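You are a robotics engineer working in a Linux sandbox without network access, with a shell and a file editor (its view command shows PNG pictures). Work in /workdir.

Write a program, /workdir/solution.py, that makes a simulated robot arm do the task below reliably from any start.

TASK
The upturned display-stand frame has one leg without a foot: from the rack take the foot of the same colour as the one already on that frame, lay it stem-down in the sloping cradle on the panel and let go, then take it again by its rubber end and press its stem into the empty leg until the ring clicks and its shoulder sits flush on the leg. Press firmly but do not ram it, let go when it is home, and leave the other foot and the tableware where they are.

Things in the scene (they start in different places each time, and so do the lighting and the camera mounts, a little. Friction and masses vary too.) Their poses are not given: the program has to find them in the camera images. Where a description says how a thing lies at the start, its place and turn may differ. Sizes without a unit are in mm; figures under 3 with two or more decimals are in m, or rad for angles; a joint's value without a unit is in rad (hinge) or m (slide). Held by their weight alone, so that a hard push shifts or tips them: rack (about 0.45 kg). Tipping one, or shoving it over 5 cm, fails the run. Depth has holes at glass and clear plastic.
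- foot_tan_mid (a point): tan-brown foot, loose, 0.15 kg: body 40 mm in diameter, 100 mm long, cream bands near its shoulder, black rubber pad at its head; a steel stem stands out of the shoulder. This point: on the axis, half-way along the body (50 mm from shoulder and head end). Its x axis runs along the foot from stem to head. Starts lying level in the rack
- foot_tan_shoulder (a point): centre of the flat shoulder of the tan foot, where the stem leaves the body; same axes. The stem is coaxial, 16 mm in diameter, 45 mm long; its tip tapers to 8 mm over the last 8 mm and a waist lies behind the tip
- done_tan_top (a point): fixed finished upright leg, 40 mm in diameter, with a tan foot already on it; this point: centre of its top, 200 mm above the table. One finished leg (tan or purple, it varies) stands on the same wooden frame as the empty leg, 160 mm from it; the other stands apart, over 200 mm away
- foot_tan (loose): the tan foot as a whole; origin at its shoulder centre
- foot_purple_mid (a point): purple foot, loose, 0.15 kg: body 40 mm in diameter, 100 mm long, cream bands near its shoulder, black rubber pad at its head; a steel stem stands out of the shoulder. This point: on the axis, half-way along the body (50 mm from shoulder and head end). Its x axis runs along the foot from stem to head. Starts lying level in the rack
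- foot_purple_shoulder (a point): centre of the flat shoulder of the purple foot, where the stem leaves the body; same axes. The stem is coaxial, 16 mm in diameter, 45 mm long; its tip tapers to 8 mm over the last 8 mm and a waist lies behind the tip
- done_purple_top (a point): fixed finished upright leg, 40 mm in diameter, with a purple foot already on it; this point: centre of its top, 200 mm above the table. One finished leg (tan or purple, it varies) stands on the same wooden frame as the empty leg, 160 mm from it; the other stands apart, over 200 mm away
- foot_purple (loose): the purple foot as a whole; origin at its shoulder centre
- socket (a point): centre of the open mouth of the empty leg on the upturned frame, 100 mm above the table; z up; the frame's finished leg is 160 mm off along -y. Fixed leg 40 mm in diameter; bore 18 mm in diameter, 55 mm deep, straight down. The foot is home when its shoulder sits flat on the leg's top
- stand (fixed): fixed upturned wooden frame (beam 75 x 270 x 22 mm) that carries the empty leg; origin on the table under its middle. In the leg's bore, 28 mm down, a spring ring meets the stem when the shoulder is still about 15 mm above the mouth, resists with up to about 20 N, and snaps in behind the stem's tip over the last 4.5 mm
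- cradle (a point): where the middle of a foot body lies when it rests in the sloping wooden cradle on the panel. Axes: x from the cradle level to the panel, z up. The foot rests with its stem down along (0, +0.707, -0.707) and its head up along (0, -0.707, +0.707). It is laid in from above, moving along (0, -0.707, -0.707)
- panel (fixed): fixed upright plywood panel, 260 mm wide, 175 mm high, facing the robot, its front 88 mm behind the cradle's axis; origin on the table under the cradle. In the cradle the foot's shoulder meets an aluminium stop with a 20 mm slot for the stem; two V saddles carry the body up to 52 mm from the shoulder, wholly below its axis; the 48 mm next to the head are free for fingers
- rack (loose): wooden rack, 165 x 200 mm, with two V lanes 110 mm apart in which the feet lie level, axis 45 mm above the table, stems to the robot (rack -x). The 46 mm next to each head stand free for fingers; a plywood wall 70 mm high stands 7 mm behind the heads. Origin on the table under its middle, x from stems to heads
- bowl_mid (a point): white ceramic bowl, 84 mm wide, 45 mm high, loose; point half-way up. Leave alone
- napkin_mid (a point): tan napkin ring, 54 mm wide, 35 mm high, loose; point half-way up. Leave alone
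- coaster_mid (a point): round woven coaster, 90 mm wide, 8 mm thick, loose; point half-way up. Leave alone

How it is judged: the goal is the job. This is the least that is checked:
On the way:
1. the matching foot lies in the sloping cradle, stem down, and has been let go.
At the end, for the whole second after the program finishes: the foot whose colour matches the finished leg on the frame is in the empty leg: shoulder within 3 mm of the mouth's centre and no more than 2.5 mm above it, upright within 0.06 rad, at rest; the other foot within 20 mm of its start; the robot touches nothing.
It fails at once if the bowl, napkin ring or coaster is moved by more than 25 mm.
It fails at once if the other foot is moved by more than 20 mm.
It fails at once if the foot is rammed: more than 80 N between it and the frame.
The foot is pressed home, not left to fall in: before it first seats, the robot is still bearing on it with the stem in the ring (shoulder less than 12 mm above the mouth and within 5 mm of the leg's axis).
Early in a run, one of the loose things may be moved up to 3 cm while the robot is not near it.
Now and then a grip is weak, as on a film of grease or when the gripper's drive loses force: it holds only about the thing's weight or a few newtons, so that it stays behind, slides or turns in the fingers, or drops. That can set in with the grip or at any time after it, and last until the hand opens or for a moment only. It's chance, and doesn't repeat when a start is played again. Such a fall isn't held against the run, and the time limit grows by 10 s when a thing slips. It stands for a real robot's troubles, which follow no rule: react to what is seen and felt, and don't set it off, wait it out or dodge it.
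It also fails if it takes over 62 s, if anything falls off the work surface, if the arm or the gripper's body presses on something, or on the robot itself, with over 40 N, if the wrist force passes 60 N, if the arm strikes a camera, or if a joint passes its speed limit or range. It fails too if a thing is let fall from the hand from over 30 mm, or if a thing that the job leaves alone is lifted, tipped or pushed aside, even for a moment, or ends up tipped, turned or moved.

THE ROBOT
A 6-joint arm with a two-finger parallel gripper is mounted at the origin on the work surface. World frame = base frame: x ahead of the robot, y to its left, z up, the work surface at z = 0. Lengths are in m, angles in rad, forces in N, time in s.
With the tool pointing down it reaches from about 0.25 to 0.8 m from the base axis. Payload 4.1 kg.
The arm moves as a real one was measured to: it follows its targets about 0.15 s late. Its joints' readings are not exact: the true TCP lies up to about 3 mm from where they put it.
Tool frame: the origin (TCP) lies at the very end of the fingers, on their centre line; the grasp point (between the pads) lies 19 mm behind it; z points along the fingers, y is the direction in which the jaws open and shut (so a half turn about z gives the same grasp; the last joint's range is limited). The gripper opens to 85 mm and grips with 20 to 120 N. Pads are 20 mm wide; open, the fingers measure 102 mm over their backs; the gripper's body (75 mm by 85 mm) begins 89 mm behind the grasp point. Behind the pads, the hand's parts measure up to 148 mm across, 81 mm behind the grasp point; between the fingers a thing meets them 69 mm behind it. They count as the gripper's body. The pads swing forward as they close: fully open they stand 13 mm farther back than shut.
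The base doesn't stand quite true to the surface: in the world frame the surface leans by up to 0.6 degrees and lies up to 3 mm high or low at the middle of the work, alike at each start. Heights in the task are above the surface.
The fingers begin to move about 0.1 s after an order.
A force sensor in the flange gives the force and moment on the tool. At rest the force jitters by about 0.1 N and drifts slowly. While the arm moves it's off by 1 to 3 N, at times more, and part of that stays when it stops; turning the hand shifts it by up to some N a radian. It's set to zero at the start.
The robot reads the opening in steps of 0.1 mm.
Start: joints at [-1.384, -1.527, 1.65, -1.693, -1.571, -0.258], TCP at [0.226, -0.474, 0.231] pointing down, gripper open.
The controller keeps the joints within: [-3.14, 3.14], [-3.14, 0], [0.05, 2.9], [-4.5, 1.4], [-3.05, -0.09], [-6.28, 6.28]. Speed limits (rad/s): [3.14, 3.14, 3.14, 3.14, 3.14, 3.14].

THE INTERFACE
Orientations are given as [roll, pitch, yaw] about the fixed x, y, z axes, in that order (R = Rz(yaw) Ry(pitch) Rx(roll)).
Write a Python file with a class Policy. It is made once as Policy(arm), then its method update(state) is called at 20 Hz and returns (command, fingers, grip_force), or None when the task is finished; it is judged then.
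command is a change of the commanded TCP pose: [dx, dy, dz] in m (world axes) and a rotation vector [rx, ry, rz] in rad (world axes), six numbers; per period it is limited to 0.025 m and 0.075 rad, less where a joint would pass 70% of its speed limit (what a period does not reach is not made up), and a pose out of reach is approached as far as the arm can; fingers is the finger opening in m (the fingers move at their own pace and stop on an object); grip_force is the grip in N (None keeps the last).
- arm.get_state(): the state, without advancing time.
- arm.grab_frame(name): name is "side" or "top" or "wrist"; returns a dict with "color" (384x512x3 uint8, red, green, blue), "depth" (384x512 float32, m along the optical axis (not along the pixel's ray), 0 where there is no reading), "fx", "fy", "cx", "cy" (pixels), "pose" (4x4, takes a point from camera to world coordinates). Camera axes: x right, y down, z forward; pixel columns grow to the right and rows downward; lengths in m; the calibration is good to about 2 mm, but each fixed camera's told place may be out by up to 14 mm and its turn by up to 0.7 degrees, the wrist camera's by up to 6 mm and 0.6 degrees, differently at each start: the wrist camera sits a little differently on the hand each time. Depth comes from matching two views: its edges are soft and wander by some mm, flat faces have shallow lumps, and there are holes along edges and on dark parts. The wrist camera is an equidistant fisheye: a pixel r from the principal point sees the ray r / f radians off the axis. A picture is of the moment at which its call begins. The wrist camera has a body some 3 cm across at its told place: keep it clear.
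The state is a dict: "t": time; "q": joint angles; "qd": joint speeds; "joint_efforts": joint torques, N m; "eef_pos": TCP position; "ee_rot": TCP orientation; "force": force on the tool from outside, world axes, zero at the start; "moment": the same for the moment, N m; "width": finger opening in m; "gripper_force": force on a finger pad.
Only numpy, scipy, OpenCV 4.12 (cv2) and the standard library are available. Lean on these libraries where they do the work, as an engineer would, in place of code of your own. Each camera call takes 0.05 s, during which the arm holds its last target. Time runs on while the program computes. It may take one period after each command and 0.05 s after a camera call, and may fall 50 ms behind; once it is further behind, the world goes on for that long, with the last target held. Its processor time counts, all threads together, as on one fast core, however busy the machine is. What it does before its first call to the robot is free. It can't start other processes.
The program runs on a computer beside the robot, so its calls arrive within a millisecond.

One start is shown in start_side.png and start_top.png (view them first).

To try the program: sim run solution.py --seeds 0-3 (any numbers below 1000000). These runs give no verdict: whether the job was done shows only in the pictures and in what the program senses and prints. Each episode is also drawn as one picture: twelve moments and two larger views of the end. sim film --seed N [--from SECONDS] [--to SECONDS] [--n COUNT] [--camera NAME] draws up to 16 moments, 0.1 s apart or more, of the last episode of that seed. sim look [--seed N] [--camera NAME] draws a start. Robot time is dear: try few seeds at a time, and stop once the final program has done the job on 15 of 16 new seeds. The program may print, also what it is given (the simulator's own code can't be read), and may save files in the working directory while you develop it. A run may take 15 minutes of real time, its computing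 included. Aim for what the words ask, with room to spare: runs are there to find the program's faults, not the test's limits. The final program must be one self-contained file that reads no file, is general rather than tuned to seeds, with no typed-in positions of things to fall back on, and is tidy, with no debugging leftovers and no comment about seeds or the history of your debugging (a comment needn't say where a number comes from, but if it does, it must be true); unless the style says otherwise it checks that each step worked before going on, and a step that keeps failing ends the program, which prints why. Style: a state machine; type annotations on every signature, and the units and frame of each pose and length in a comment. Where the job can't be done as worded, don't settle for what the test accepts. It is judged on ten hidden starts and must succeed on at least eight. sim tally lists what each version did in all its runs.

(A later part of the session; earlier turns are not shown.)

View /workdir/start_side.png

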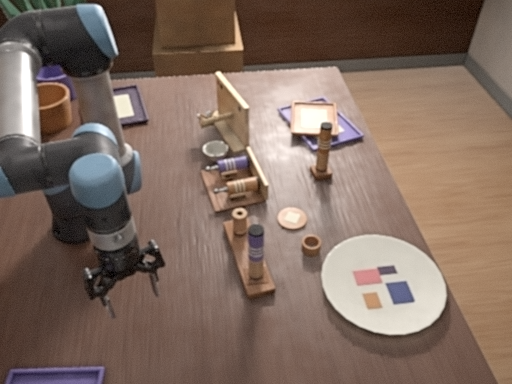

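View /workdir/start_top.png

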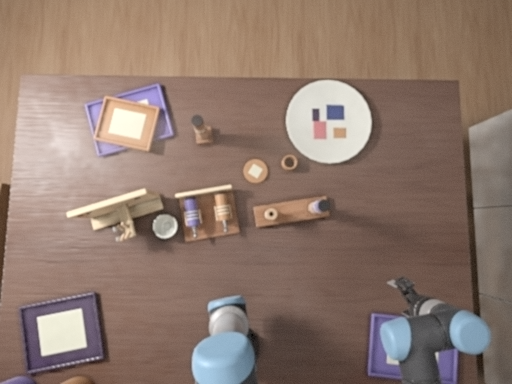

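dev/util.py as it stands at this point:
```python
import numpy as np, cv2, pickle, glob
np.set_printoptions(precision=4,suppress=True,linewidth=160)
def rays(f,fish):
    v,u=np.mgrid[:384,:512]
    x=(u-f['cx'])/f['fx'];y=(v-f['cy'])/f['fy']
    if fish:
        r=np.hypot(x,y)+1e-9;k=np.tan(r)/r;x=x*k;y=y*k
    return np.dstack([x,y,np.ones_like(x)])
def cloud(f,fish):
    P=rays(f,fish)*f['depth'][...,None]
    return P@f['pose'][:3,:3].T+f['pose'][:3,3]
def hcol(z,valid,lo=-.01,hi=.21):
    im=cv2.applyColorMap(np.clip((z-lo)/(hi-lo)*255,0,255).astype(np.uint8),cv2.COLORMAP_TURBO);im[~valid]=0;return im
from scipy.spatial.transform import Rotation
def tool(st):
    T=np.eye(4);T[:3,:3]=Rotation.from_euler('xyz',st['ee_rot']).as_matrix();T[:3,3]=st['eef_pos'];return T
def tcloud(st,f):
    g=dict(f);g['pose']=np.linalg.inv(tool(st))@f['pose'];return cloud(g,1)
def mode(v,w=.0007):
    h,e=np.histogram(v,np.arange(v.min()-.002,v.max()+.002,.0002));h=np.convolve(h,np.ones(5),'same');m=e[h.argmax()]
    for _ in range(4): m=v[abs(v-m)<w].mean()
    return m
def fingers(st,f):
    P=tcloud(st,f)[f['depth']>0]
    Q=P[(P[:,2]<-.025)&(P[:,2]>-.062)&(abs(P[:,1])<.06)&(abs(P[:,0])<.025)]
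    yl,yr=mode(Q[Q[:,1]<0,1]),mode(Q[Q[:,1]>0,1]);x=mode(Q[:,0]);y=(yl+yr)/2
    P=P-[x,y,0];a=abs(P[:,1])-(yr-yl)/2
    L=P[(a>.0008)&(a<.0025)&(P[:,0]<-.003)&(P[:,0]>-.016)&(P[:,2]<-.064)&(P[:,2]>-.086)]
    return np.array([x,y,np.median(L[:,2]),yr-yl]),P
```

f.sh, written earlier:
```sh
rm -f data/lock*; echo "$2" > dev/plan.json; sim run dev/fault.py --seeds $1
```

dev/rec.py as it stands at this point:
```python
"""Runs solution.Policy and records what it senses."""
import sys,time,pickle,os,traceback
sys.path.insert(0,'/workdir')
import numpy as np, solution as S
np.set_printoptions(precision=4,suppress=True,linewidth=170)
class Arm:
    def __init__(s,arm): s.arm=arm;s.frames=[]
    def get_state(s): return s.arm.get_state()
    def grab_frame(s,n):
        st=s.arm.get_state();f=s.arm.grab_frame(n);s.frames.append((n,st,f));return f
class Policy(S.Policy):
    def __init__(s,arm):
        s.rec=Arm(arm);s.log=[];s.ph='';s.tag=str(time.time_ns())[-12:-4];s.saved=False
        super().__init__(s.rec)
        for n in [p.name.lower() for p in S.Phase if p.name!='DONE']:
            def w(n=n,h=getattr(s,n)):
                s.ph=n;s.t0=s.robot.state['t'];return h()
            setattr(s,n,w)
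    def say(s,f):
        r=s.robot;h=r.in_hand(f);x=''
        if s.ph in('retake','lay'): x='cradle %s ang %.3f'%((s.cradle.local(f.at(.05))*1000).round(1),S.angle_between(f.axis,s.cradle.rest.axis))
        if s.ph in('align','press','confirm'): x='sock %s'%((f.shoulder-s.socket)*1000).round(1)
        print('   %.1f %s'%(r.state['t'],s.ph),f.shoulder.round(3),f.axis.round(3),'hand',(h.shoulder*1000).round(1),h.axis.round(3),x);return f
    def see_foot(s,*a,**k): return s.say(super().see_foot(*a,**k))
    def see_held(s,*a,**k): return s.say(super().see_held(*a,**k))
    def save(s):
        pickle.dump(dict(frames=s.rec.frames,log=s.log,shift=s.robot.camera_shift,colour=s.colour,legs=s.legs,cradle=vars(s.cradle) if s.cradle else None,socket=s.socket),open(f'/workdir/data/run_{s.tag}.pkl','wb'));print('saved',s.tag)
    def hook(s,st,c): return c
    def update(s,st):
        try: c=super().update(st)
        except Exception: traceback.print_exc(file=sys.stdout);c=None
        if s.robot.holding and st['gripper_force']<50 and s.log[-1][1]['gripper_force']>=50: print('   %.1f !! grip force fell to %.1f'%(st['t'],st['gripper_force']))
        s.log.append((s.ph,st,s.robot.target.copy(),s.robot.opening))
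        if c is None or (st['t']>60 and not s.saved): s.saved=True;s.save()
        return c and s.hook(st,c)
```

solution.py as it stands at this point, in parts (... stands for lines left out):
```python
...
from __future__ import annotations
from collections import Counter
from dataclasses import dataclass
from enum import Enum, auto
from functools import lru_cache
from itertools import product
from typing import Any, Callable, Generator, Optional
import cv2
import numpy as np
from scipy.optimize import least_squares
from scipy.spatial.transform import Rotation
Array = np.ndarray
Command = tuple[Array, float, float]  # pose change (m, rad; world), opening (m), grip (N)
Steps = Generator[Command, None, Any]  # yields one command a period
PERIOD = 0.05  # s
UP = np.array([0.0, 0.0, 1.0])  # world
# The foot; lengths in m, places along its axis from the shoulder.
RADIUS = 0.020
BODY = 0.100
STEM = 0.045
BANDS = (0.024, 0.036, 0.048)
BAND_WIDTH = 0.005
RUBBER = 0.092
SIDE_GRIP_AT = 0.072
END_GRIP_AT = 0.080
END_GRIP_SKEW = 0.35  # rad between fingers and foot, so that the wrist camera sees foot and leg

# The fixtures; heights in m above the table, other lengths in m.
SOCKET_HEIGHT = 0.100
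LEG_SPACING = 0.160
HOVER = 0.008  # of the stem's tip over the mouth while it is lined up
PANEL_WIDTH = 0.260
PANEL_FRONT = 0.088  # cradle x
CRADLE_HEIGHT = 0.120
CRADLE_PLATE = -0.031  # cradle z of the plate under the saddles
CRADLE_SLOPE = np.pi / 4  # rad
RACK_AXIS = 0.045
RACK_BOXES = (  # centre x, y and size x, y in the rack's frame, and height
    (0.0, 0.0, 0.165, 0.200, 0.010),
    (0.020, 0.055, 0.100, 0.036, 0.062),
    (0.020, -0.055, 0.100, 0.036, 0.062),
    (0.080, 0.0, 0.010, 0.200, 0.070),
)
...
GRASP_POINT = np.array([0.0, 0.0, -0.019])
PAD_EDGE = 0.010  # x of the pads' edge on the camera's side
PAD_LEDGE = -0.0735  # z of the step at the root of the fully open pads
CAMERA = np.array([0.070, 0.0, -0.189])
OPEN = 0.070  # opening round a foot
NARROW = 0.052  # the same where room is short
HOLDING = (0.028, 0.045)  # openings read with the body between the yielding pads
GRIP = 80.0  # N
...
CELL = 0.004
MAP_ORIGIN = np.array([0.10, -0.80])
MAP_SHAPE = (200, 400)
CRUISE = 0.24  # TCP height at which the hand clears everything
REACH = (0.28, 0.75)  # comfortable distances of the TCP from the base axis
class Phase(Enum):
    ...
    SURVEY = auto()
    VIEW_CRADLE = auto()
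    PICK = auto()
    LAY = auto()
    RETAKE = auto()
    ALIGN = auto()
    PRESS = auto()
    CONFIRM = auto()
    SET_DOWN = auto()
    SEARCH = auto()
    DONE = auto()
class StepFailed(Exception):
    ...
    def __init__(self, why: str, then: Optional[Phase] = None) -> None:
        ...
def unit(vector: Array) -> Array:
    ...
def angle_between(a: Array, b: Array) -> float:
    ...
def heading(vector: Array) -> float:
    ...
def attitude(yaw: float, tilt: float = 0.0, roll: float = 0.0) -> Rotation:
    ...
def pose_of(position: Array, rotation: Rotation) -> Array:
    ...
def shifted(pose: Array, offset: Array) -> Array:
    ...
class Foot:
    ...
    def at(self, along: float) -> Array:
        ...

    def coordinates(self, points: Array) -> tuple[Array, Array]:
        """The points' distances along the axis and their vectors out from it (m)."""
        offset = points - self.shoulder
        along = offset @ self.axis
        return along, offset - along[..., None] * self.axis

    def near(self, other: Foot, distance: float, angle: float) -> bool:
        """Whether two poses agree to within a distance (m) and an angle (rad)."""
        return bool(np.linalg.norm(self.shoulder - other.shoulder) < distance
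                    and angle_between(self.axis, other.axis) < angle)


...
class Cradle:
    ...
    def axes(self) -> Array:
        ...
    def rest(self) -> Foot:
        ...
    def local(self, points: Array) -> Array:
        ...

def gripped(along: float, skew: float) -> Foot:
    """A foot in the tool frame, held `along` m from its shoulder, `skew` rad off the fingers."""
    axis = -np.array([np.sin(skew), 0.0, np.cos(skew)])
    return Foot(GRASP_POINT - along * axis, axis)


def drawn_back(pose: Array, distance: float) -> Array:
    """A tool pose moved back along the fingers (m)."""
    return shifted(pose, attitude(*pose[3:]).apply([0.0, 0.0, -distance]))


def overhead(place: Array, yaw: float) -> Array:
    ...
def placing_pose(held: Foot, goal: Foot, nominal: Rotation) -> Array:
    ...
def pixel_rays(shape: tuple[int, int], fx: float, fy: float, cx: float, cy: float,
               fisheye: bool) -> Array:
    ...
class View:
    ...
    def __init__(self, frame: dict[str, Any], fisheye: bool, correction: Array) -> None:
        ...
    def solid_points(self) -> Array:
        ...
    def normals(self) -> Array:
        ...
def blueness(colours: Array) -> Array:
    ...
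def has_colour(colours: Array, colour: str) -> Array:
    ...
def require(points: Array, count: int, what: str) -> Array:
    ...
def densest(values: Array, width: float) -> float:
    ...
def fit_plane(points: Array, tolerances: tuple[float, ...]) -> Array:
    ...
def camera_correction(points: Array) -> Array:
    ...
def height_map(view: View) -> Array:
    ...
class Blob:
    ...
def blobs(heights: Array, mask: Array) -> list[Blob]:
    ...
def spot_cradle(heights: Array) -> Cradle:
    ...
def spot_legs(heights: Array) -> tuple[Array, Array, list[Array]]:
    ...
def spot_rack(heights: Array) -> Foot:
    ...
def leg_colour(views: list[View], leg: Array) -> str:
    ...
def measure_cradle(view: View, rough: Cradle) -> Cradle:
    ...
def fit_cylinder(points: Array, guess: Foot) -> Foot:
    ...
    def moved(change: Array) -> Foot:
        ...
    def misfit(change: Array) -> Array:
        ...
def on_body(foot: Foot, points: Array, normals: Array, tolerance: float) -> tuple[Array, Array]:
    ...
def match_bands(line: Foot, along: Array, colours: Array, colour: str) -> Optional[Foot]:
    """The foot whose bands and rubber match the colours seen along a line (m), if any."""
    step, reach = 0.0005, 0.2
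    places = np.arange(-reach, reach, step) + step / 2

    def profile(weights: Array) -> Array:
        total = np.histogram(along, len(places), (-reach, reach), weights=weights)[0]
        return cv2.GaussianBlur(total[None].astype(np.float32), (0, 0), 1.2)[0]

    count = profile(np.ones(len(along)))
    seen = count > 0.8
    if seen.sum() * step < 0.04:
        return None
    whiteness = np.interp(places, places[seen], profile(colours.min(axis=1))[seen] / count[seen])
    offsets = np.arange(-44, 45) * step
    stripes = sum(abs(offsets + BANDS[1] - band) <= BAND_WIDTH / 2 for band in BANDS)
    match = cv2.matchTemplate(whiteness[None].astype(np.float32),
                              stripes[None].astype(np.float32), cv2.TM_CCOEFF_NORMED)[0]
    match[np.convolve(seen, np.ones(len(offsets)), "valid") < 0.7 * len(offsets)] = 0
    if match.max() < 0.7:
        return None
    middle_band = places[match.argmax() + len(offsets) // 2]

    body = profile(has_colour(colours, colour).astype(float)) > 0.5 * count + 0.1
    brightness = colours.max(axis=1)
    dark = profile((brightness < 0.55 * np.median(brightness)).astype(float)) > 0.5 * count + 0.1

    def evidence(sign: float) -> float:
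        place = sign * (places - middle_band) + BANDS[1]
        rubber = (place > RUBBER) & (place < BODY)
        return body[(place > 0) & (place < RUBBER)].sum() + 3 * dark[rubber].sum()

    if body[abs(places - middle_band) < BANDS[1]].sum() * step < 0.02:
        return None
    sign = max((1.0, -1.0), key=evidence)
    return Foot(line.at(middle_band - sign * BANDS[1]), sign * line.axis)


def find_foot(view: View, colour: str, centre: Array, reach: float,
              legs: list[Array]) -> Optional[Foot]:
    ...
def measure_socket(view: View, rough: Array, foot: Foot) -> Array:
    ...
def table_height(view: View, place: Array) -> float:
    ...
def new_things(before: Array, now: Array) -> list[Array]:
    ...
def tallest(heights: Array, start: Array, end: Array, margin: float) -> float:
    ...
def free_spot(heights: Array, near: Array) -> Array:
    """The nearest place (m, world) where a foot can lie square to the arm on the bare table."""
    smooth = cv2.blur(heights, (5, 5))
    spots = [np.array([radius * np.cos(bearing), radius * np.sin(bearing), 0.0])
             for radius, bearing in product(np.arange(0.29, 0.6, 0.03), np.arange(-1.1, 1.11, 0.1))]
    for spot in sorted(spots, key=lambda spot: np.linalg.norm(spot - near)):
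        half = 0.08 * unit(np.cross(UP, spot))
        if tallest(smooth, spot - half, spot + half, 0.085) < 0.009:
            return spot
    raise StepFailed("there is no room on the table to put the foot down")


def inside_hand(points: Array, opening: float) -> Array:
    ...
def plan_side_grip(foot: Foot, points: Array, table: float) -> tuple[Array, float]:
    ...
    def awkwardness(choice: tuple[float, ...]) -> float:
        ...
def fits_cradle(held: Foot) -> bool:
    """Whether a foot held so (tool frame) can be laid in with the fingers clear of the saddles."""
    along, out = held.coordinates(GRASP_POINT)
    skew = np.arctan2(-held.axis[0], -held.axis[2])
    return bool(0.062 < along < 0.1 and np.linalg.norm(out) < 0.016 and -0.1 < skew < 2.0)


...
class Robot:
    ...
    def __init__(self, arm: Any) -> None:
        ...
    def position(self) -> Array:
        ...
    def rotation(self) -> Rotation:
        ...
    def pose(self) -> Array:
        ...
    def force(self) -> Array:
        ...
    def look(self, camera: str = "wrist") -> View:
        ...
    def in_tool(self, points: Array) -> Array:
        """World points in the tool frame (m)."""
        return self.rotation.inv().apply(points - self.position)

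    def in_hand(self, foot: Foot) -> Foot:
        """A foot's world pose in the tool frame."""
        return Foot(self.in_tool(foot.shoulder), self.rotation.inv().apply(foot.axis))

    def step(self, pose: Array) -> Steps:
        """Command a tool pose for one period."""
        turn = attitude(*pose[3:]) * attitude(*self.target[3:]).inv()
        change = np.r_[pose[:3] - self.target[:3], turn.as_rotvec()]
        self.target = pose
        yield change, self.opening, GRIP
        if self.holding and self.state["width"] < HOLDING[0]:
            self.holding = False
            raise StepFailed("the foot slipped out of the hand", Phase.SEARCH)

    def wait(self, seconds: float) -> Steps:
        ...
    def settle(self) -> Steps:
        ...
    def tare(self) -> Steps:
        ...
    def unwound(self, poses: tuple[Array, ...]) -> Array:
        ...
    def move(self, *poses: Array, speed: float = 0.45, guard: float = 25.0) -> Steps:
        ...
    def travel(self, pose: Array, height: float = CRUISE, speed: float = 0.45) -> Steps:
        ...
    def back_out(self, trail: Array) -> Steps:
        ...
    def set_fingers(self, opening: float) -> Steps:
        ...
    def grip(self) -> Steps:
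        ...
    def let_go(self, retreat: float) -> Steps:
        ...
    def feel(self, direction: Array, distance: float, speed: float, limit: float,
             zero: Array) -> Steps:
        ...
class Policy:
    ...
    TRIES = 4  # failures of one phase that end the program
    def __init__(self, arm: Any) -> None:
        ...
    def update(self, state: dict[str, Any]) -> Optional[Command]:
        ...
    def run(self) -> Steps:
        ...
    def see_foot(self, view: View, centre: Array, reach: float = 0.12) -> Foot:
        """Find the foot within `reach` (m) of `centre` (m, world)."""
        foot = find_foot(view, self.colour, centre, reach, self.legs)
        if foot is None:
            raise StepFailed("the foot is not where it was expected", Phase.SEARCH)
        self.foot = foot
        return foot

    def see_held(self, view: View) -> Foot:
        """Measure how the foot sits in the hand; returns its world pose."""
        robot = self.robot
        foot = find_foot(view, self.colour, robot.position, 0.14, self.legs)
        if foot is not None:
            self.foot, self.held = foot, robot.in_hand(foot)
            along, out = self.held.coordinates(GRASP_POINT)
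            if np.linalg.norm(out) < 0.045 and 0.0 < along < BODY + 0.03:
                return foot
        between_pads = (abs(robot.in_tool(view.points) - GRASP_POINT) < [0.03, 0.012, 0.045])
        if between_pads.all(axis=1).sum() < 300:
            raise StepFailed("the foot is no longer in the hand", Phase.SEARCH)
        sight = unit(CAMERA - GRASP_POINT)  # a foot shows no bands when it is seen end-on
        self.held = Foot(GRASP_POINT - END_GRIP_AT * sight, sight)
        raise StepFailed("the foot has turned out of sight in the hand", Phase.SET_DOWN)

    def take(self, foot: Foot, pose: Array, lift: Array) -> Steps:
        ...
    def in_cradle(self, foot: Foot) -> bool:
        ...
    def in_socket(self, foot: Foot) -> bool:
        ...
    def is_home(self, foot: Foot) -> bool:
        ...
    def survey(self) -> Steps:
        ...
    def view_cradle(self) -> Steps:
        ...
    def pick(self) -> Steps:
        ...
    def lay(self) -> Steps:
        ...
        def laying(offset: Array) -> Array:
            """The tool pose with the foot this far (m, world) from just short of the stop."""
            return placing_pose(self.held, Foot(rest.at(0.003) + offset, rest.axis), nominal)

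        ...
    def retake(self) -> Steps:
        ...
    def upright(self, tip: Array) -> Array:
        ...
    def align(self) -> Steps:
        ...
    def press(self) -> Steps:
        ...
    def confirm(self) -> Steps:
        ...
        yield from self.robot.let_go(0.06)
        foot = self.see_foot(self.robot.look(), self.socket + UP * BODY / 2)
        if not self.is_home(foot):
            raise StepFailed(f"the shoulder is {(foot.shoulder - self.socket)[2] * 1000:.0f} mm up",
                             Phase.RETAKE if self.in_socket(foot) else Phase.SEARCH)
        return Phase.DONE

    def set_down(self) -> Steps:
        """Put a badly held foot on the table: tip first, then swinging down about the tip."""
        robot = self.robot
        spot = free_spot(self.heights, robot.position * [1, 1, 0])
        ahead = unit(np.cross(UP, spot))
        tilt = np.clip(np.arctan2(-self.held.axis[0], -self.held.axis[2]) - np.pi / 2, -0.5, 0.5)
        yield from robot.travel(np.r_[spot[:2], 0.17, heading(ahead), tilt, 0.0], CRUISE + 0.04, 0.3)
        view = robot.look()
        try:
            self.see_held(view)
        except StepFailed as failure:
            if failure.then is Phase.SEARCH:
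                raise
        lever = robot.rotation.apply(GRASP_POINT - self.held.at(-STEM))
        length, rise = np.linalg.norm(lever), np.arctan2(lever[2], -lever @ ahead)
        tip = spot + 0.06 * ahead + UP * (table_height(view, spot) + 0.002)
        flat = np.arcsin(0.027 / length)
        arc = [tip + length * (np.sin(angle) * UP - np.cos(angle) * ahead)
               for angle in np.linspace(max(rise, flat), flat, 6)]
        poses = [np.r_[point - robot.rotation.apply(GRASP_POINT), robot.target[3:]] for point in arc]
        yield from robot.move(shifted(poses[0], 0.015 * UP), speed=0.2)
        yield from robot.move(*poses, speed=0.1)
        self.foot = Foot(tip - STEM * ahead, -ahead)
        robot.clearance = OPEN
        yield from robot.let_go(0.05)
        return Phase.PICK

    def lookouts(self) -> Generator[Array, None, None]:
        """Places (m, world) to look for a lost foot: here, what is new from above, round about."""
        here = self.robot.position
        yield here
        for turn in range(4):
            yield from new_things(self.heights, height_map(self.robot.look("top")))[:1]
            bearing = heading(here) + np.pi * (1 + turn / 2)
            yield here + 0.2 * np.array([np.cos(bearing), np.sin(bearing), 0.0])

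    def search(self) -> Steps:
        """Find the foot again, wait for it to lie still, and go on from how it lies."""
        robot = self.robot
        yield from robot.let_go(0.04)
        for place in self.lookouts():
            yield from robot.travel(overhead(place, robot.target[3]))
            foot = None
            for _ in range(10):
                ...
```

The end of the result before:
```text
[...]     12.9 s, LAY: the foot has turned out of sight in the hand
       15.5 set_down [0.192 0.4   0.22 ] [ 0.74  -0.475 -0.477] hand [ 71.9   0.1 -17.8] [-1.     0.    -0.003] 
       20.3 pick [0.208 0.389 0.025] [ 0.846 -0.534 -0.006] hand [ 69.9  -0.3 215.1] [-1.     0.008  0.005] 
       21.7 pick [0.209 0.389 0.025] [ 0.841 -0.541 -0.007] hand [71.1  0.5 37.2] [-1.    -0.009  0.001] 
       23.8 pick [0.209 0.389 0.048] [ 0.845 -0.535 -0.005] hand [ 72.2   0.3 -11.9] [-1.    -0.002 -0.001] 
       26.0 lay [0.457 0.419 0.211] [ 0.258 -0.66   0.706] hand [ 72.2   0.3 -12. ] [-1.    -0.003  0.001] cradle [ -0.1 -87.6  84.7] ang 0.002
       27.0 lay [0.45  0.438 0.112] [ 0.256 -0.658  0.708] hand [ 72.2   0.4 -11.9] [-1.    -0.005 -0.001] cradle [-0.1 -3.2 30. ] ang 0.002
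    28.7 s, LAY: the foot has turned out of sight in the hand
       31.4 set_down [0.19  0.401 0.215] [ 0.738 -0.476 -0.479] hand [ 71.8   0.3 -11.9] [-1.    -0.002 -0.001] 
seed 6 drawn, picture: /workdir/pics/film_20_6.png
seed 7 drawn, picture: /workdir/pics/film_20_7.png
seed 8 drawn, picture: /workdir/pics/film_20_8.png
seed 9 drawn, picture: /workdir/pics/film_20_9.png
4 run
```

```bash
cd /workdir; ls data; sim film --seed 9 --from 30.5 --to 33.2 --n 8
```

```text
lock0
lock1
lock2
lock3
run_03738694.pkl
run_03764370.pkl
run_03787982.pkl
run_63473632.pkl
run_63489206.pkl
run_92439489.pkl
run_92439546.pkl
run_92439588.pkl
run_92439785.pkl
start_1799218096039478620.pkl
start_1799218096069096210.pkl
start_1799218097065813517.pkl
start_1799218097183642439.pkl
start_1799218101280343701.pkl
start_1799218101900800457.pkl
start_1799218102895791247.pkl
start_1799218103439475757.pkl
survey_1799218258688760399.pkl
survey_1799218258777086873.pkl
picture: /workdir/pics/part_0_9.png
```

View /workdir/pics/part_0_9.png

```bash
cd /workdir; sim film --seed 9 --from 12.8 --to 28.6 --n 2 --camera wrist
```

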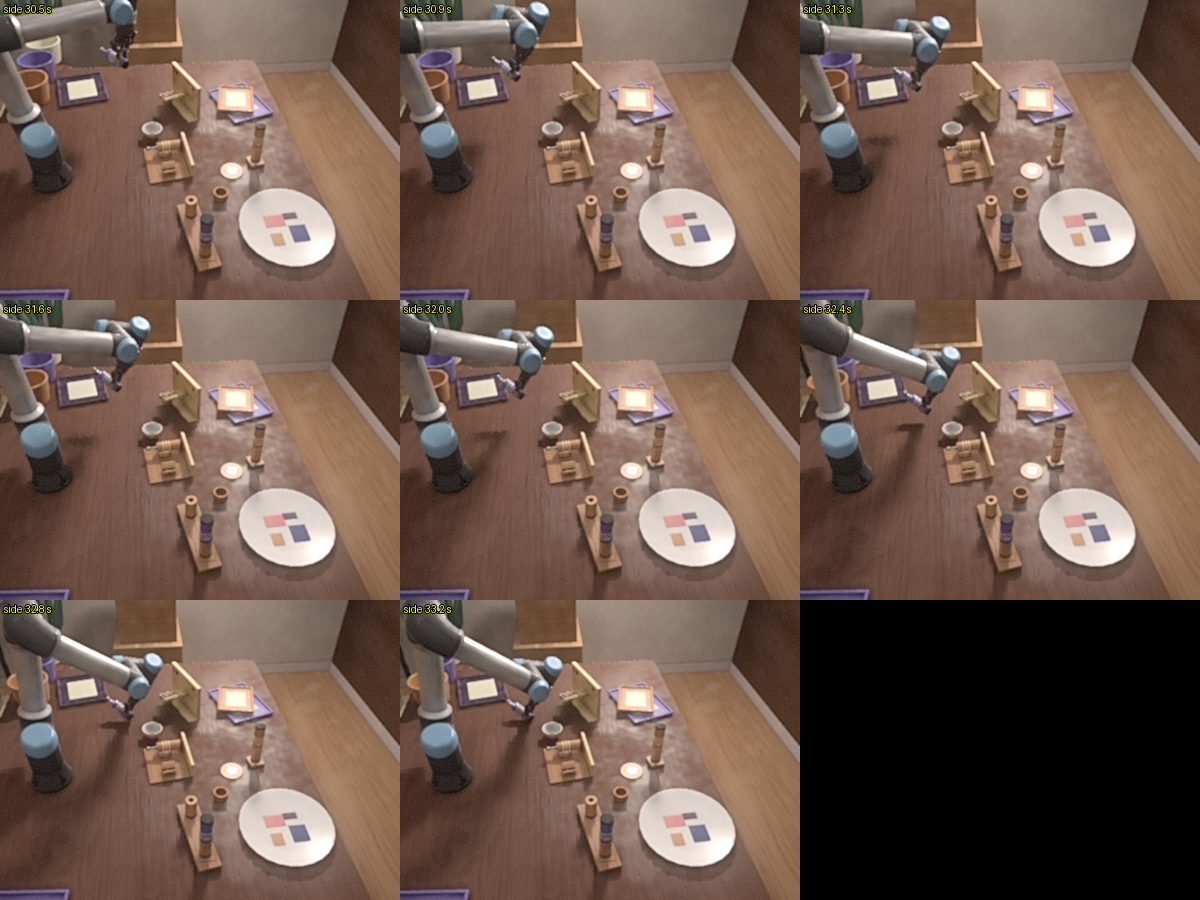

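```text
picture: /workdir/pics/part_1_9.png
```

View /workdir/pics/part_1_9.png

```bash
cd /workdir; cat > dev/margins.py <<'E'
"""Replays the finder on all recorded wrist frames and prints its margins."""
import sys,time;sys.path.insert(0,'dev');sys.path.insert(0,'.')
from util import *
import solution as s
orig=cv2.matchTemplate;sc=[]
def mt(a,b,m):
    r=orig(a,b,m);sc.append(r);return r
s.cv2.matchTemplate=mt
tags=sys.argv[1:] or [p[9:17] for p in sorted(glob.glob('data/run_*'))]
for tag in tags:
    D=pickle.load(open(f'data/run_{tag}.pkl','rb'));out=[];t=time.process_time()
    for n,st,f in D['frames'][4:]:
        if n!='wrist':continue
        v=s.View(f,True,tool(st)[:3,:3]@D['shift']);sc.clear()
        held=st['width']<.045
        c=st['eef_pos'] if held or st['eef_pos'][2]<.235 else st['eef_pos']*[1,1,.3]
        foot=s.find_foot(v,D['colour'],c,.14 if held else .2,D['legs'])
        out.append(('%.2f'%sc[-1].max() if foot else 'NONE@%.1f'%st['t'])+('/%d'%len(sc) if len(sc)!=1 else ''))
    print(tag,D['colour'],' '.join(out),'%.2f'%((time.process_time()-t)/max(1,len(out))))
E
python3 dev/margins.py
```

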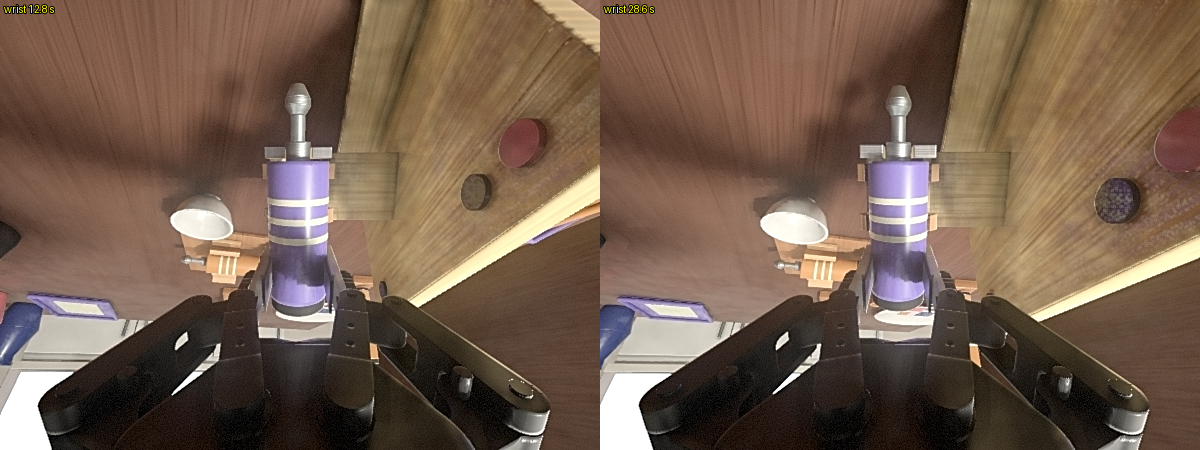

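```text
03738694 tan 0.94 0.94 0.93 0.92 0.92 0.92 0.93 0.93 0.77 0.71 0.71 0.87 0.90 0.92 0.91 0.90 0.87 0.18
03764370 purple 0.93 0.94 0.95 0.94 0.92 0.93 0.85 0.91 0.94 0.94 0.94 0.95 0.95 0.94 0.94 0.93 0.86 0.89 0.90 0.89 0.91 0.85 0.17
03787982 tan 0.94 0.93 0.94 0.91 0.89 0.87 0.86 0.89 0.90 0.90 0.91 0.85 0.13
63473632 purple 0.95 0.95 0.95 0.86 0.88 0.91 0.92 0.91 0.89 0.12
63489206 purple 0.93 0.95 0.94 0.79 0.88 0.92 0.91 0.90 0.88 0.13
92439489 purple 0.94 0.94 0.93 0.94 0.91 0.91 0.89 0.91 0.92 0.92 0.90 0.89 0.13
92439546 tan 0.93 0.93 0.93 0.94 0.92 0.92 0.85 0.90 0.90 0.90 0.91 0.81 0.14
92439588 tan 0.94 0.86 0.93 0.75 0.79 0.79 0.84 0.90 0.88 0.90 0.89 0.83 0.14
92439785 tan 0.94 0.92 0.93 0.94 0.94 0.93 0.94 0.82 0.90 0.91 0.91 0.92 0.83 0.13
```

```bash
cd /workdir; cp solution.py /tmp/base.py; for v in 1 2 3; do python3 - $v <<'E'
import sys
t=open('/tmp/base.py').read();v=sys.argv[1]
old="    whiteness = np.interp(places, places[seen], profile(colours.min(axis=1))[seen] / count[seen])\n"
sig={'1':"np.log(colours.min(axis=1)+10)",'2':"(colours.min(axis=1)+5)/(colours.max(axis=1)+5)",'3':"np.log(colours.min(axis=1)+10)*2-np.log(colours.max(axis=1)+10)"}[v]
t=t.replace(old,f"    whiteness = np.interp(places, places[seen], profile({sig})[seen] / count[seen])\n    whiteness -= np.convolve(whiteness,np.ones(25)/25,'same')\n")
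t=t.replace("    match = cv2.matchTemplate(whiteness","    stripes=stripes-np.convolve(stripes,np.ones(25)/25,'same')\n    match = cv2.matchTemplate(whiteness")
open('solution.py','w').write(t)
E
echo variant $v; python3 dev/margins.py; done; cp /tmp/base.py solution.py
```

```text
variant 1
03738694 tan 0.93 0.94 0.93 0.93 0.91 0.92 0.93 0.93 0.92 0.93 0.93 0.86 0.90 0.91 0.90 0.90 0.85 0.18
03764370 purple 0.92 0.94 0.95 0.95 0.94 0.94 0.83 0.91 0.94 0.93 0.94 0.94 0.94 0.94 0.94 0.94 0.85 0.89 0.89 0.88 0.91 0.82 0.17
03787982 tan 0.93 0.93 0.94 0.94 0.94 0.93 0.84 0.89 0.90 0.89 0.90 0.83 0.13
63473632 purple 0.94 0.95 0.95 0.95 0.87 0.90 0.91 0.90 0.86 0.12
63489206 purple 0.93 0.95 0.95 0.93 0.88 0.90 0.91 0.89 0.86 0.13
92439489 purple 0.94 0.94 0.93 0.94 0.94 0.93 0.88 0.89 0.91 0.90 0.89 0.88 0.12
92439546 tan 0.93 0.93 0.93 0.94 0.94 0.94 0.84 0.89 0.89 0.89 0.91 0.79 0.13
92439588 tan 0.93 0.92 0.93 0.93 0.92 0.92 0.82 0.89 0.87 0.89 0.87 0.80 0.14
92439785 tan 0.94 0.94 0.93 0.93 0.93 0.93 0.94 0.80 0.89 0.90 0.90 0.91 0.81 0.12
variant 2
03738694 tan 0.92 0.93 0.92 0.91 0.90 0.90 0.92 0.93 0.92 0.93 0.93 0.84 0.88 0.89 0.88 0.88 0.82 0.15
03764370 purple 0.87 0.89 0.91 0.91 0.89 0.90 0.81 0.86 0.87 0.86 0.88 0.91 0.92 0.92 0.90 0.90 0.81 0.86 0.82 0.80 0.85 0.76 0.16
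03787982 tan 0.92 0.92 0.93 0.93 0.93 0.92 0.83 0.88 0.88 0.88 0.89 0.83 0.12
63473632 purple 0.90 0.91 0.93 0.90 0.82 0.84 0.82 0.80 0.76 0.11
63489206 purple 0.89 0.91 0.92 0.87 0.82 0.83 0.83 0.83 0.78 0.11
92439489 purple 0.88 0.90 0.91 0.92 0.91 0.91 0.83 0.85 0.84 0.84 0.83 0.84 0.12
92439546 tan 0.91 0.92 0.93 0.93 0.93 0.93 0.84 0.88 0.88 0.87 0.89 0.77 0.13
92439588 tan 0.92 0.92 0.93 0.93 0.93 0.93 0.80 0.87 0.86 0.87 0.86 0.77 0.18
92439785 tan 0.92 0.93 0.93 0.93 0.93 0.93 0.93 0.80 0.88 0.88 0.88 0.89 0.79 0.16
variant 3
03738694 tan 0.92 0.94 0.93 0.92 0.91 0.91 0.93 0.93 0.92 0.93 0.93 0.85 0.89 0.90 0.89 0.89 0.84 0.20
03764370 purple 0.91 0.94 0.94 0.95 0.94 0.94 0.83 0.90 0.93 0.93 0.92 0.94 0.94 0.94 0.94 0.94 0.85 0.88 0.88 0.86 0.90 0.82 0.20
03787982 tan 0.92 0.93 0.93 0.94 0.94 0.93 0.84 0.89 0.89 0.89 0.90 0.83 0.17
63473632 purple 0.93 0.94 0.94 0.95 0.85 0.89 0.89 0.88 0.84 0.15
63489206 purple 0.92 0.94 0.95 0.94 0.87 0.89 0.90 0.89 0.85 0.13
92439489 purple 0.93 0.94 0.93 0.94 0.94 0.94 0.87 0.88 0.90 0.89 0.88 0.88 0.14
92439546 tan 0.92 0.93 0.93 0.94 0.93 0.93 0.84 0.88 0.89 0.88 0.90 0.78 0.14
92439588 tan 0.93 0.92 0.93 0.93 0.92 0.92 0.81 0.88 0.87 0.88 0.87 0.79 0.14
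92439785 tan 0.93 0.93 0.93 0.93 0.93 0.93 0.94 0.79 0.88 0.89 0.89 0.90 0.80 0.13
```

```bash
cd /workdir; python3 - <<'E'
t=open('solution.py').read()
def rep(a,b):
    global t
    assert t.count(a)==1,a
    t=t.replace(a,b)
a=t.index("    count = profile(np.ones");b=t.index("    body = profile(has_colour")
t=t[:a]+'''    def unshaded(values: Array) -> Array:
        """The values less their mean over one band and gap."""
        return (values - np.convolve(values, np.ones(25) / 25, "same")).astype(np.float32)[None]

    count = profile(np.ones(len(along)))
    seen = count > 0.8
    if seen.sum() * step < 0.04:
        return None
    whiteness = profile(np.log(colours.min(axis=1) + 10))[seen] / count[seen]
    whiteness = unshaded(np.interp(places, places[seen], whiteness))
    offsets = np.arange(-44, 45) * step
    stripes = unshaded(sum(abs(offsets + BANDS[1] - band) <= BAND_WIDTH / 2 for band in BANDS))
    match = cv2.matchTemplate(whiteness, stripes, cv2.TM_CCOEFF_NORMED)[0]
    contrast = cv2.matchTemplate(whiteness, stripes, cv2.TM_CCOEFF)[0] / (stripes ** 2).sum()
    cover = np.convolve(seen, np.ones(len(offsets)) / len(offsets), "valid")
    match[(cover < 0.7) | (contrast < 0.12)] = 0
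    if match.max() < 0.64:
        return None
    middle_band = places[match.argmax() + len(offsets) // 2]

'''+t[b:]
rep('''        half = 0.08 * unit(np.cross(UP, spot))
        if tallest(smooth, spot - half, spot + half, 0.085) < 0.009:
''','''        ahead = unit(np.cross(UP, spot))
        if (tallest(smooth, spot - 0.07 * ahead, spot + 0.05 * ahead, 0.085) < 0.009
                and tallest(smooth, spot - 0.22 * ahead, spot, 0.09) < 0.08):  # the leaning hand
''')
rep('''    def near(self, other''','''    @property
    def lowest(self) -> float:
        """The z (m) of its lowest point."""
        sag = np.hypot(*self.axis[:2])
        return float(min(self.at(along)[2] - radius * sag for along, radius in
                         ((-STEM, 0.004), (0.008 - STEM, 0.008), (0.0, RADIUS), (BODY, RADIUS))))

    def near(self, other''')
rep('''def drawn_back(''','''def skew_of(held: Foot) -> float:
    """The angle (rad) from the fingers to the stem of a foot (tool frame), towards the camera."""
    return float(np.arctan2(-held.axis[0], -held.axis[2]))


def drawn_back(''')
rep('''    skew = np.arctan2(-held.axis[0], -held.axis[2])
    return bool(0.062 < along < 0.1 and np.linalg.norm(out) < 0.016 and -0.1 < skew < 2.0)
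''','''    return bool(0.062 < along < 0.1 and np.linalg.norm(out) < 0.016 and 0.0 < skew_of(held) < 2.0)
''')
rep('''    def step(self, pose''','''    def in_world(self, held: Foot) -> Foot:
        """The world pose of a foot given in the tool frame."""
        return Foot(self.position + self.rotation.apply(held.shoulder),
                    self.rotation.apply(held.axis))

    def step(self, pose''')
a=t.index("    def set_down(");b=t.index("    def lookouts(")
t=t[:a]+'''    def set_down(self) -> Steps:
        """Put a badly held foot on the table: tip first, then swinging down about the tip."""
        robot = self.robot
        spot = free_spot(self.heights, robot.position * [1, 1, 0])
        ahead = unit(np.cross(UP, spot))

        def levelling() -> Array:
            """The tool pose over the spot that has the foot as level as the hand may lean."""
            tilt = np.clip(skew_of(self.held) - np.pi / 2, -0.75, 0.5)
            return np.r_[(spot - 0.04 * ahead)[:2], 0.17, heading(ahead), tilt, 0.0]

        yield from robot.travel(levelling(), CRUISE + 0.04, 0.35)
        for _ in range(2):
            view = robot.look()
            self.gauge_held(view)
            if abs(levelling()[4] - robot.target[4]) < 0.1:
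                break
            yield from robot.move(levelling())
        foot = robot.in_world(self.held)
        gap = min(foot.lowest, robot.position[2] - 0.008) - table_height(view, spot)
        yield from robot.move(shifted(robot.target, (0.012 - gap) * UP), speed=0.2)
        zero = yield from robot.tare()
        yield from robot.feel(-UP, 0.012, 0.02, 5.0, zero)

        lever = robot.rotation.apply(GRASP_POINT - self.held.at(-STEM))
        rise = np.arctan2(lever[2], -lever @ ahead)
        if rise > TIP_AND_RIM:
            arc = [np.linalg.norm(lever) * (np.sin(angle) * UP - np.cos(angle) * ahead)
                   for angle in np.linspace(rise, TIP_AND_RIM, 6)]
            yield from robot.move(*(shifted(robot.target, point - arc[0]) for point in arc),
                                  speed=0.08, guard=20)
            yield from robot.feel(-UP, 0.012, 0.02, 10.0, zero)
        yield from robot.settle()
        self.foot = Foot(spot, -ahead)
        robot.clearance = OPEN
        yield from robot.let_go(0.05)
        return Phase.PICK

'''+t[b:]
a=t.index("    def see_held(");b=t.index("    def take(")
t=t[:a]+'''    def gauge_held(self, view: View) -> bool:
        """Update how the foot sits in the hand; False if that could only be guessed."""
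        robot = self.robot
        foot = find_foot(view, self.colour, robot.position, 0.14, self.legs)
        if foot is not None:
            self.foot, self.held = foot, robot.in_hand(foot)
            along, out = self.held.coordinates(GRASP_POINT)
            if np.linalg.norm(out) < 0.045 and 0.0 < along < BODY + 0.03:
                return True
        points = robot.in_tool(view.points) - GRASP_POINT
        between_pads = points[(abs(points) < [0.03, 0.012, 0.045]).all(axis=1)]
        if len(between_pads) < 300:
            raise StepFailed("the foot is no longer in the hand", Phase.SEARCH)
        sight = unit(CAMERA - GRASP_POINT)  # a foot shows no bands when it is seen end-on
        self.held = Foot(GRASP_POINT + (np.median(between_pads @ sight) - BODY) * sight, sight)
        return False

    def see_held(self, view: View) -> Foot:
        """Measure how the foot sits in the hand; returns its world pose."""
        if not (self.gauge_held(view) or self.gauge_held(self.robot.look())):
            raise StepFailed("the foot has turned out of sight in the hand", Phase.SET_DOWN)
        return self.foot

'''+t[b:]
rep("SIDE_GRIP_AT = 0.072","TIP_AND_RIM = 0.36  # rad, slope at which both its tip and its shoulder would touch the table\nSIDE_GRIP_AT = 0.072")
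rep("rest.at(0.003) + offset","rest.at(0.002) + offset")
open('solution.py','w').write(t)
t=open('dev/rec.py').read()
t=t.replace("s.ph=n;s.t0=","""if n in('search','set_down') or n==s.ph: s.save()
                s.ph=n;s.t0=""")
open('dev/rec.py','w').write(t)
t=open('dev/margins.py').read()
t=t.replace("r=orig(a,b,m);sc.append(r);return r","r=orig(a,b,m)\n    if m==cv2.TM_CCOEFF_NORMED: sc.append(r)\n    else: cs.append(r[0][sc[-1].argmax()]/(b**2).sum())\n    return r").replace("sc=[]","sc=[];cs=[]").replace("'%.2f'%sc[-1].max()","'%.2f|%.2f'%(sc[-1].max(),cs[-1])")
open('dev/margins.py','w').write(t)
E
python3 dev/margins.py;  sh dev/f.sh 9-12 '[["lay",0.5,0.0403,99],["align",0.3,0.0403,99],["lay",0.5,0.040,99],["press",0.5,0.040,99]]'
```

```text
03738694 tan 0.93|0.38 0.94|0.39 0.93|0.40 0.93|0.41 0.91|0.42 0.92|0.39 0.93|0.43 0.93|0.44 0.92|0.47 0.93|0.50 0.93|0.50 0.86|0.25 0.90|0.32 0.91|0.38 0.90|0.38 0.90|0.38 0.85|0.31 0.17
03764370 purple 0.92|0.39 0.94|0.35 0.95|0.35 0.95|0.33 0.94|0.32 0.94|0.33 0.83|0.30 0.91|0.34 0.94|0.44 0.93|0.45 0.94|0.37 0.94|0.30 0.94|0.28 0.94|0.33 0.94|0.32 0.94|0.32 0.85|0.27 0.89|0.31 0.89|0.39 0.88|0.38 0.91|0.40 0.82|0.35 0.16
03787982 tan 0.93|0.44 0.93|0.42 0.94|0.45 0.94|0.45 0.94|0.45 0.93|0.45 0.84|0.31 0.89|0.36 0.90|0.40 0.89|0.38 0.90|0.41 0.83|0.32 0.13
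63473632 purple 0.94|0.34 0.95|0.30 0.95|0.28 0.95|0.35 0.87|0.28 0.90|0.35 0.91|0.42 0.90|0.42 0.86|0.39 0.13
63489206 purple 0.93|0.36 0.95|0.30 0.95|0.31 0.93|0.33 0.88|0.43 0.90|0.46 0.91|0.45 0.89|0.45 0.86|0.40 0.11
92439489 purple 0.94|0.38 0.94|0.31 0.93|0.30 0.94|0.33 0.94|0.35 0.93|0.34 0.88|0.35 0.89|0.38 0.91|0.43 0.90|0.44 0.89|0.43 0.88|0.39 0.12
92439546 tan 0.93|0.35 0.93|0.35 0.93|0.38 0.94|0.43 0.94|0.44 0.94|0.43 0.84|0.25 0.89|0.30 0.89|0.36 0.89|0.36 0.91|0.36 0.79|0.30 0.13
92439588 tan 0.93|0.41 0.92|0.34 0.93|0.41 0.93|0.43 0.92|0.42 0.92|0.40 0.82|0.33 0.89|0.41 0.87|0.40 0.89|0.43 0.87|0.42 0.80|0.34 0.14
92439785 tan 0.94|0.38 0.94|0.38 0.93|0.39 0.93|0.43 0.93|0.40 0.93|0.41 0.94|0.41 0.80|0.28 0.89|0.37 0.90|0.42 0.90|0.42 0.91|0.42 0.81|0.31 0.12
seed 9: ran (43.0 s, 1.9 s of it while the program computed)
  peaks (forces smoothed over 0.04 s; joint_speed as a share of its limit): {'wrist_N': 8.46, 'joint_speed': 0.61}
  printed:
    FAULT ['lay', 0.5, 0.0403, 99]
       5.2 pick [ 0.415 -0.022  0.049] [ 0.994  0.106 -0.019] hand [ 73.1 -59.2 190.6] [-1.     0.007  0.019] 
       6.8 pick [ 0.416 -0.022  0.049] [ 0.994  0.11  -0.014] hand [71.  -0.1 31.4] [-1.     0.005 -0.005] 
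       8.9 pick [ 0.417 -0.022  0.073] [ 0.994  0.11  -0.015] hand [ 71.1  -0.2 -17.7] [-1.     0.005 -0.004] 
       fault on at 9.4
       9.5 !! grip force fell to 1.9
    11.8 s, LAY: the foot is no longer in the hand
    saved 32930675
    19.8 s, SEARCH: the foot is nowhere to be seen
    saved 32930675
    26.8 s, SEARCH: the foot is nowhere to be seen
    saved 32930675
    34.2 s, SEARCH: the foot is nowhere to be seen
    saved 32930675
    41.5 s, SEARCH: the foot is nowhere to be seen
    Giving up: SEARCH failed 4 times.
    saved 32930675
seed 10: ran (43.09 s, 0.54 s of it while the program computed)
  peaks (forces smoothed over 0.04 s; joint_speed as a share of its limit): {'wrist_N': 28.21, 'joint_speed': 0.61}
  printed:
    FAULT ['lay', 0.5, 0.04, 99]
       5.4 pick [ 0.441 -0.041  0.05 ] [ 0.983  0.182 -0.019] hand [ 57.2 -57.2 189.9] [-1.    -0.016  0.019] 
       6.8 pick [ 0.441 -0.04   0.049] [ 0.984  0.179 -0.006] hand [71.8  1.1 32.3] [-1.    -0.003 -0.014] 
       9.0 pick [ 0.44  -0.04   0.073] [ 0.985  0.175 -0.007] hand [ 72.4   0.4 -17.1] [-1.    -0.008 -0.013] 
       fault on at 9.5
       9.7 !! grip force fell to 5.6
    12.0 s, LAY: the foot is no longer in the hand
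    saved 32947975
       18.5 pick [ 0.461 -0.041  0.047] [0.795 0.38  0.473] hand [ 43.   -2.5 193.4] [-0.881  0.009 -0.473] 
       19.8 pick [ 0.46  -0.04   0.046] [0.8   0.375 0.468] hand [67.9  1.2 56.1] [-0.941 -0.006 -0.338] 
       21.9 pick [ 0.461 -0.04   0.07 ] [0.798 0.379 0.47 ] hand [67.3  0.1  6.4] [-0.941 -0.002 -0.34 ] 
       24.7 lay [0.423 0.311 0.21 ] [ 0.099 -0.7    0.707] hand [67.8  0.1  6.6] [-0.941 -0.004 -0.34 ] cradle [ -0.1 -86.2  84.7] ang 0.001
       25.8 lay [0.42  0.332 0.112] [ 0.101 -0.699  0.708] hand [67.6  0.2  6.6] [-0.94  -0.003 -0.341] cradle [ 0.  -2.4 30.1] ang 0.002
       27.5 lay [0.423 0.312 0.091] [ 0.097 -0.713  0.695] hand [68.1  0.4  5.6] [-0.945 -0.007 -0.326] cradle [ 0.4 -1.9  0.4] ang 0.018
       30.0 retake [0.423 0.312 0.088] [ 0.091 -0.693  0.715] hand [ 27.4   0.1 106.7] [-0.333 -0.007 -0.943] cradle [-0.3  0.5  0.2] ang 0.013
       32.1 retake [0.422 0.313 0.112] [ 0.098 -0.699  0.709] hand [28.3 -0.8 57.4] [-0.351  0.006 -0.936] cradle [ -0.8 -15.5  17.5] ang 0.003
       35.2 align [ 0.531 -0.266  0.194] [-0.    -0.001  1.   ] hand [28.1 -0.7 56.5] [-0.352  0.006 -0.936] sock [-0.1  0.5 93.6]
       36.0 align [ 0.529 -0.268  0.157] [-0.002 -0.003  1.   ] hand [28.4 -0.7 56.7] [-0.355  0.004 -0.935] sock [-0.   0.3 52.7]
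       40.3 press [ 0.53  -0.268  0.104] [ 0.005 -0.001  1.   ] hand [28.7 -1.2 56.6] [-0.358  0.012 -0.934] sock [ 0.2  0.2 -0. ]
       41.7 confirm [ 0.531 -0.269  0.105] [-0.001  0.009  1.   ] hand [ 27.2   0.6 114.4] [-0.347  0.    -0.938] sock [ 1.  -0.2  0.4]
    41.7 s: the purple foot is home.
    saved 32947975
seed 11: ran (30.72 s, 0.57 s of it while the program computed)
  peaks (forces smoothed over 0.04 s; joint_speed as a share of its limit): {'wrist_N': 20.92, 'joint_speed': 0.58}
  printed:
    FAULT ['press', 0.5, 0.04, 99]
       5.4 pick [0.51  0.062 0.048] [ 0.994  0.107 -0.008] hand [ 41.1 -53.8 191.6] [-1.     0.008  0.008] 
       6.9 pick [0.51  0.061 0.049] [ 0.994  0.11  -0.007] hand [72.5 -1.1 31.2] [-1.     0.003 -0.001] 
       9.0 pick [0.51  0.061 0.072] [ 0.993  0.114 -0.006] hand [ 72.2  -0.2 -17.9] [-1.     0.007 -0.002] 
       11.9 lay [0.442 0.409 0.211] [ 0.17  -0.687  0.706] hand [ 72.   -0.2 -18. ] [-1.     0.008 -0.001] cradle [  0.  -87.   84.8] ang 0.002
       12.9 lay [0.437 0.429 0.112] [ 0.169 -0.687  0.707] hand [ 71.5  -0.3 -18. ] [-1.     0.008  0.   ] cradle [-0.1 -2.6 30. ] ang 0.001
       14.6 lay [0.441 0.41  0.091] [ 0.168 -0.69   0.704] hand [ 71.9  -0.4 -18.4] [-1.     0.006  0.005] cradle [-0.6 -1.4  0.7] ang 0.005
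       17.4 retake [0.441 0.41  0.088] [ 0.157 -0.687  0.709] hand [ 27.   -0.3 107. ] [-0.341 -0.011 -0.94 ] cradle [-0.8  0.6 -0.7] ang 0.011
       19.6 retake [0.44  0.411 0.112] [ 0.167 -0.687  0.707] hand [28.  -0.5 57.3] [-0.346  0.009 -0.938] cradle [ -1.  -15.6  16.7] ang 0.002
       22.5 align [ 0.51  -0.127  0.187] [-0.005  0.003  1.   ] hand [28.1 -0.  57.4] [-0.345  0.003 -0.939] sock [ 0.3  0.4 86.6]
       23.4 align [ 0.523 -0.127  0.157] [ 0.004 -0.002  1.   ] hand [27.9 -0.3 56.8] [-0.345  0.007 -0.939] sock [-0.5  0.1 53.7]
       fault on at 23.9
       24.0 !! grip force fell to 5.6
       27.9 press [ 0.524 -0.126  0.108] [-0.004 -0.012  1.   ] hand [25.4 -0.1 48.4] [-0.357  0.005 -0.934] sock [0.1 0.5 4.2]
       29.3 confirm [ 0.525 -0.125  0.104] [-0.003  0.007  1.   ] hand [ 27.   -0.  111.6] [-0.34   0.002 -0.94 ] sock [0.5 0.7 0.5]
    29.3 s: the tan foot is home.
    saved 32960620
seed 12: ran (62.25 s, 0.8 s of it while the program computed)
  peaks (forces smoothed over 0.04 s; joint_speed as a share of its limit): {'wrist_N': 29.58, 'joint_speed': 0.62}
  printed:
    FAULT ['align', 0.3, 0.0403, 99]
       5.3 pick [ 0.414 -0.054  0.05 ] [ 0.999 -0.046 -0.006] hand [ 60.2 -64.3 190.5] [-0.999 -0.046  0.006] 
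       6.9 pick [ 0.413 -0.053  0.049] [ 0.999 -0.039 -0.008] hand [72.7  0.9 31.5] [-1.     0.008  0.001] 
       9.0 pick [ 0.413 -0.053  0.073] [ 0.999 -0.049 -0.009] hand [ 71.8   0.1 -18.3] [-1.    -0.003  0.002] 
       11.8 lay [0.492 0.399 0.21 ] [ 0.263 -0.656  0.707] hand [ 72.1   0.2 -18.3] [-1.    -0.003  0.002] cradle [ -0.  -86.4  84.7] ang 0.001
       12.9 lay [0.485 0.418 0.112] [ 0.264 -0.657  0.706] hand [ 71.5   0.1 -18.4] [-1.    -0.002  0.003] cradle [-0.1 -2.7 30. ] ang 0.002
       14.6 lay [0.492 0.401 0.091] [ 0.261 -0.66   0.705] hand [ 72.1   0.3 -18.6] [-1.    -0.004  0.006] cradle [ 0.4 -1.4  1.5] ang 0.005
       17.4 retake [0.491 0.401 0.088] [ 0.272 -0.649  0.711] hand [ 28.   -0.7 106.5] [-0.339  0.012 -0.941] cradle [-0.2  0.6  0.5] ang 0.013
       19.6 retake [0.491 0.401 0.112] [ 0.272 -0.65   0.709] hand [27.9  0.  57. ] [-0.345 -0.001 -0.939] cradle [ -0.2 -15.9  17.9] ang 0.011
       fault on at 19.9
       20.0 !! grip force fell to 1.7
    22.8 s, ALIGN: the foot is no longer in the hand
    saved 32936753
    30.4 s, SEARCH: the foot is nowhere to be seen
    saved 32936753
       39.3 pick [0.482 0.401 0.097] [ 0.452 -0.69   0.565] hand [ 40.6   0.3 143. ] [-0.825  0.004 -0.565] 
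       40.5 pick [0.482 0.402 0.097] [ 0.454 -0.691  0.563] hand [67.8  0.3 55.4] [-0.94   0.001 -0.341] 
       42.6 pick [0.483 0.402 0.121] [ 0.452 -0.691  0.565] hand [67.7 -0.   6.6] [-0.939 -0.001 -0.343] 
       43.9 lay [0.492 0.399 0.21 ] [ 0.265 -0.657  0.706] hand [68.  -0.   6.7] [-0.94   0.001 -0.341] cradle [  0.  -86.3  84.7] ang 0.003
       44.9 lay [0.485 0.418 0.112] [ 0.259 -0.658  0.707] hand [67.6  0.1  6.6] [-0.94  -0.004 -0.342] cradle [-0.2 -2.5 30. ] ang 0.004
       46.6 lay [0.492 0.4   0.091] [ 0.265 -0.657  0.706] hand [67.9  0.1  6.4] [-0.94  -0.001 -0.34 ] cradle [ 0.4 -1.8  1. ] ang 0.003
       49.1 retake [0.492 0.401 0.088] [ 0.264 -0.652  0.711] hand [ 27.8  -0.3 106.7] [-0.338  0.003 -0.941] cradle [-0.1  0.6  0.3] ang 0.007
       51.2 retake [0.491 0.401 0.112] [ 0.268 -0.651  0.71 ] hand [27.8 -0.5 56.8] [-0.344  0.005 -0.939] cradle [ -0.5 -16.1  17.8] ang 0.008
       54.4 align [ 0.471 -0.199  0.194] [ 0.002 -0.001  1.   ] hand [28.  -0.6 56.8] [-0.345  0.006 -0.939] sock [-0.1  0.5 94. ]
       55.3 align [ 0.469 -0.209  0.157] [-0.002  0.001  1.   ] hand [27.9 -0.3 56.6] [-0.344  0.004 -0.939] sock [ 0.2 -0.  53.2]
       59.4 press [ 0.47  -0.209  0.104] [-0.002 -0.002  1.   ] hand [28.4 -0.5 56.9] [-0.349  0.006 -0.937] sock [0.4 0.1 0.3]
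    saved 32936753
       60.8 confirm [ 0.471 -0.209  0.104] [0.006 0.014 1.   ] hand [ 27.    0.9 115.1] [-0.33   0.007 -0.944] sock [ 0.8 -0.2  0.5]
    60.8 s: the purple foot is home.
    saved 32936753
seed 9 drawn, picture: /workdir/pics/film_24_9.png
seed 10 drawn, picture: /workdir/pics/film_24_10.png
seed 11 drawn, picture: /workdir/pics/film_24_11.png
seed 12 drawn, picture: /workdir/pics/film_24_12.png
4 run
```

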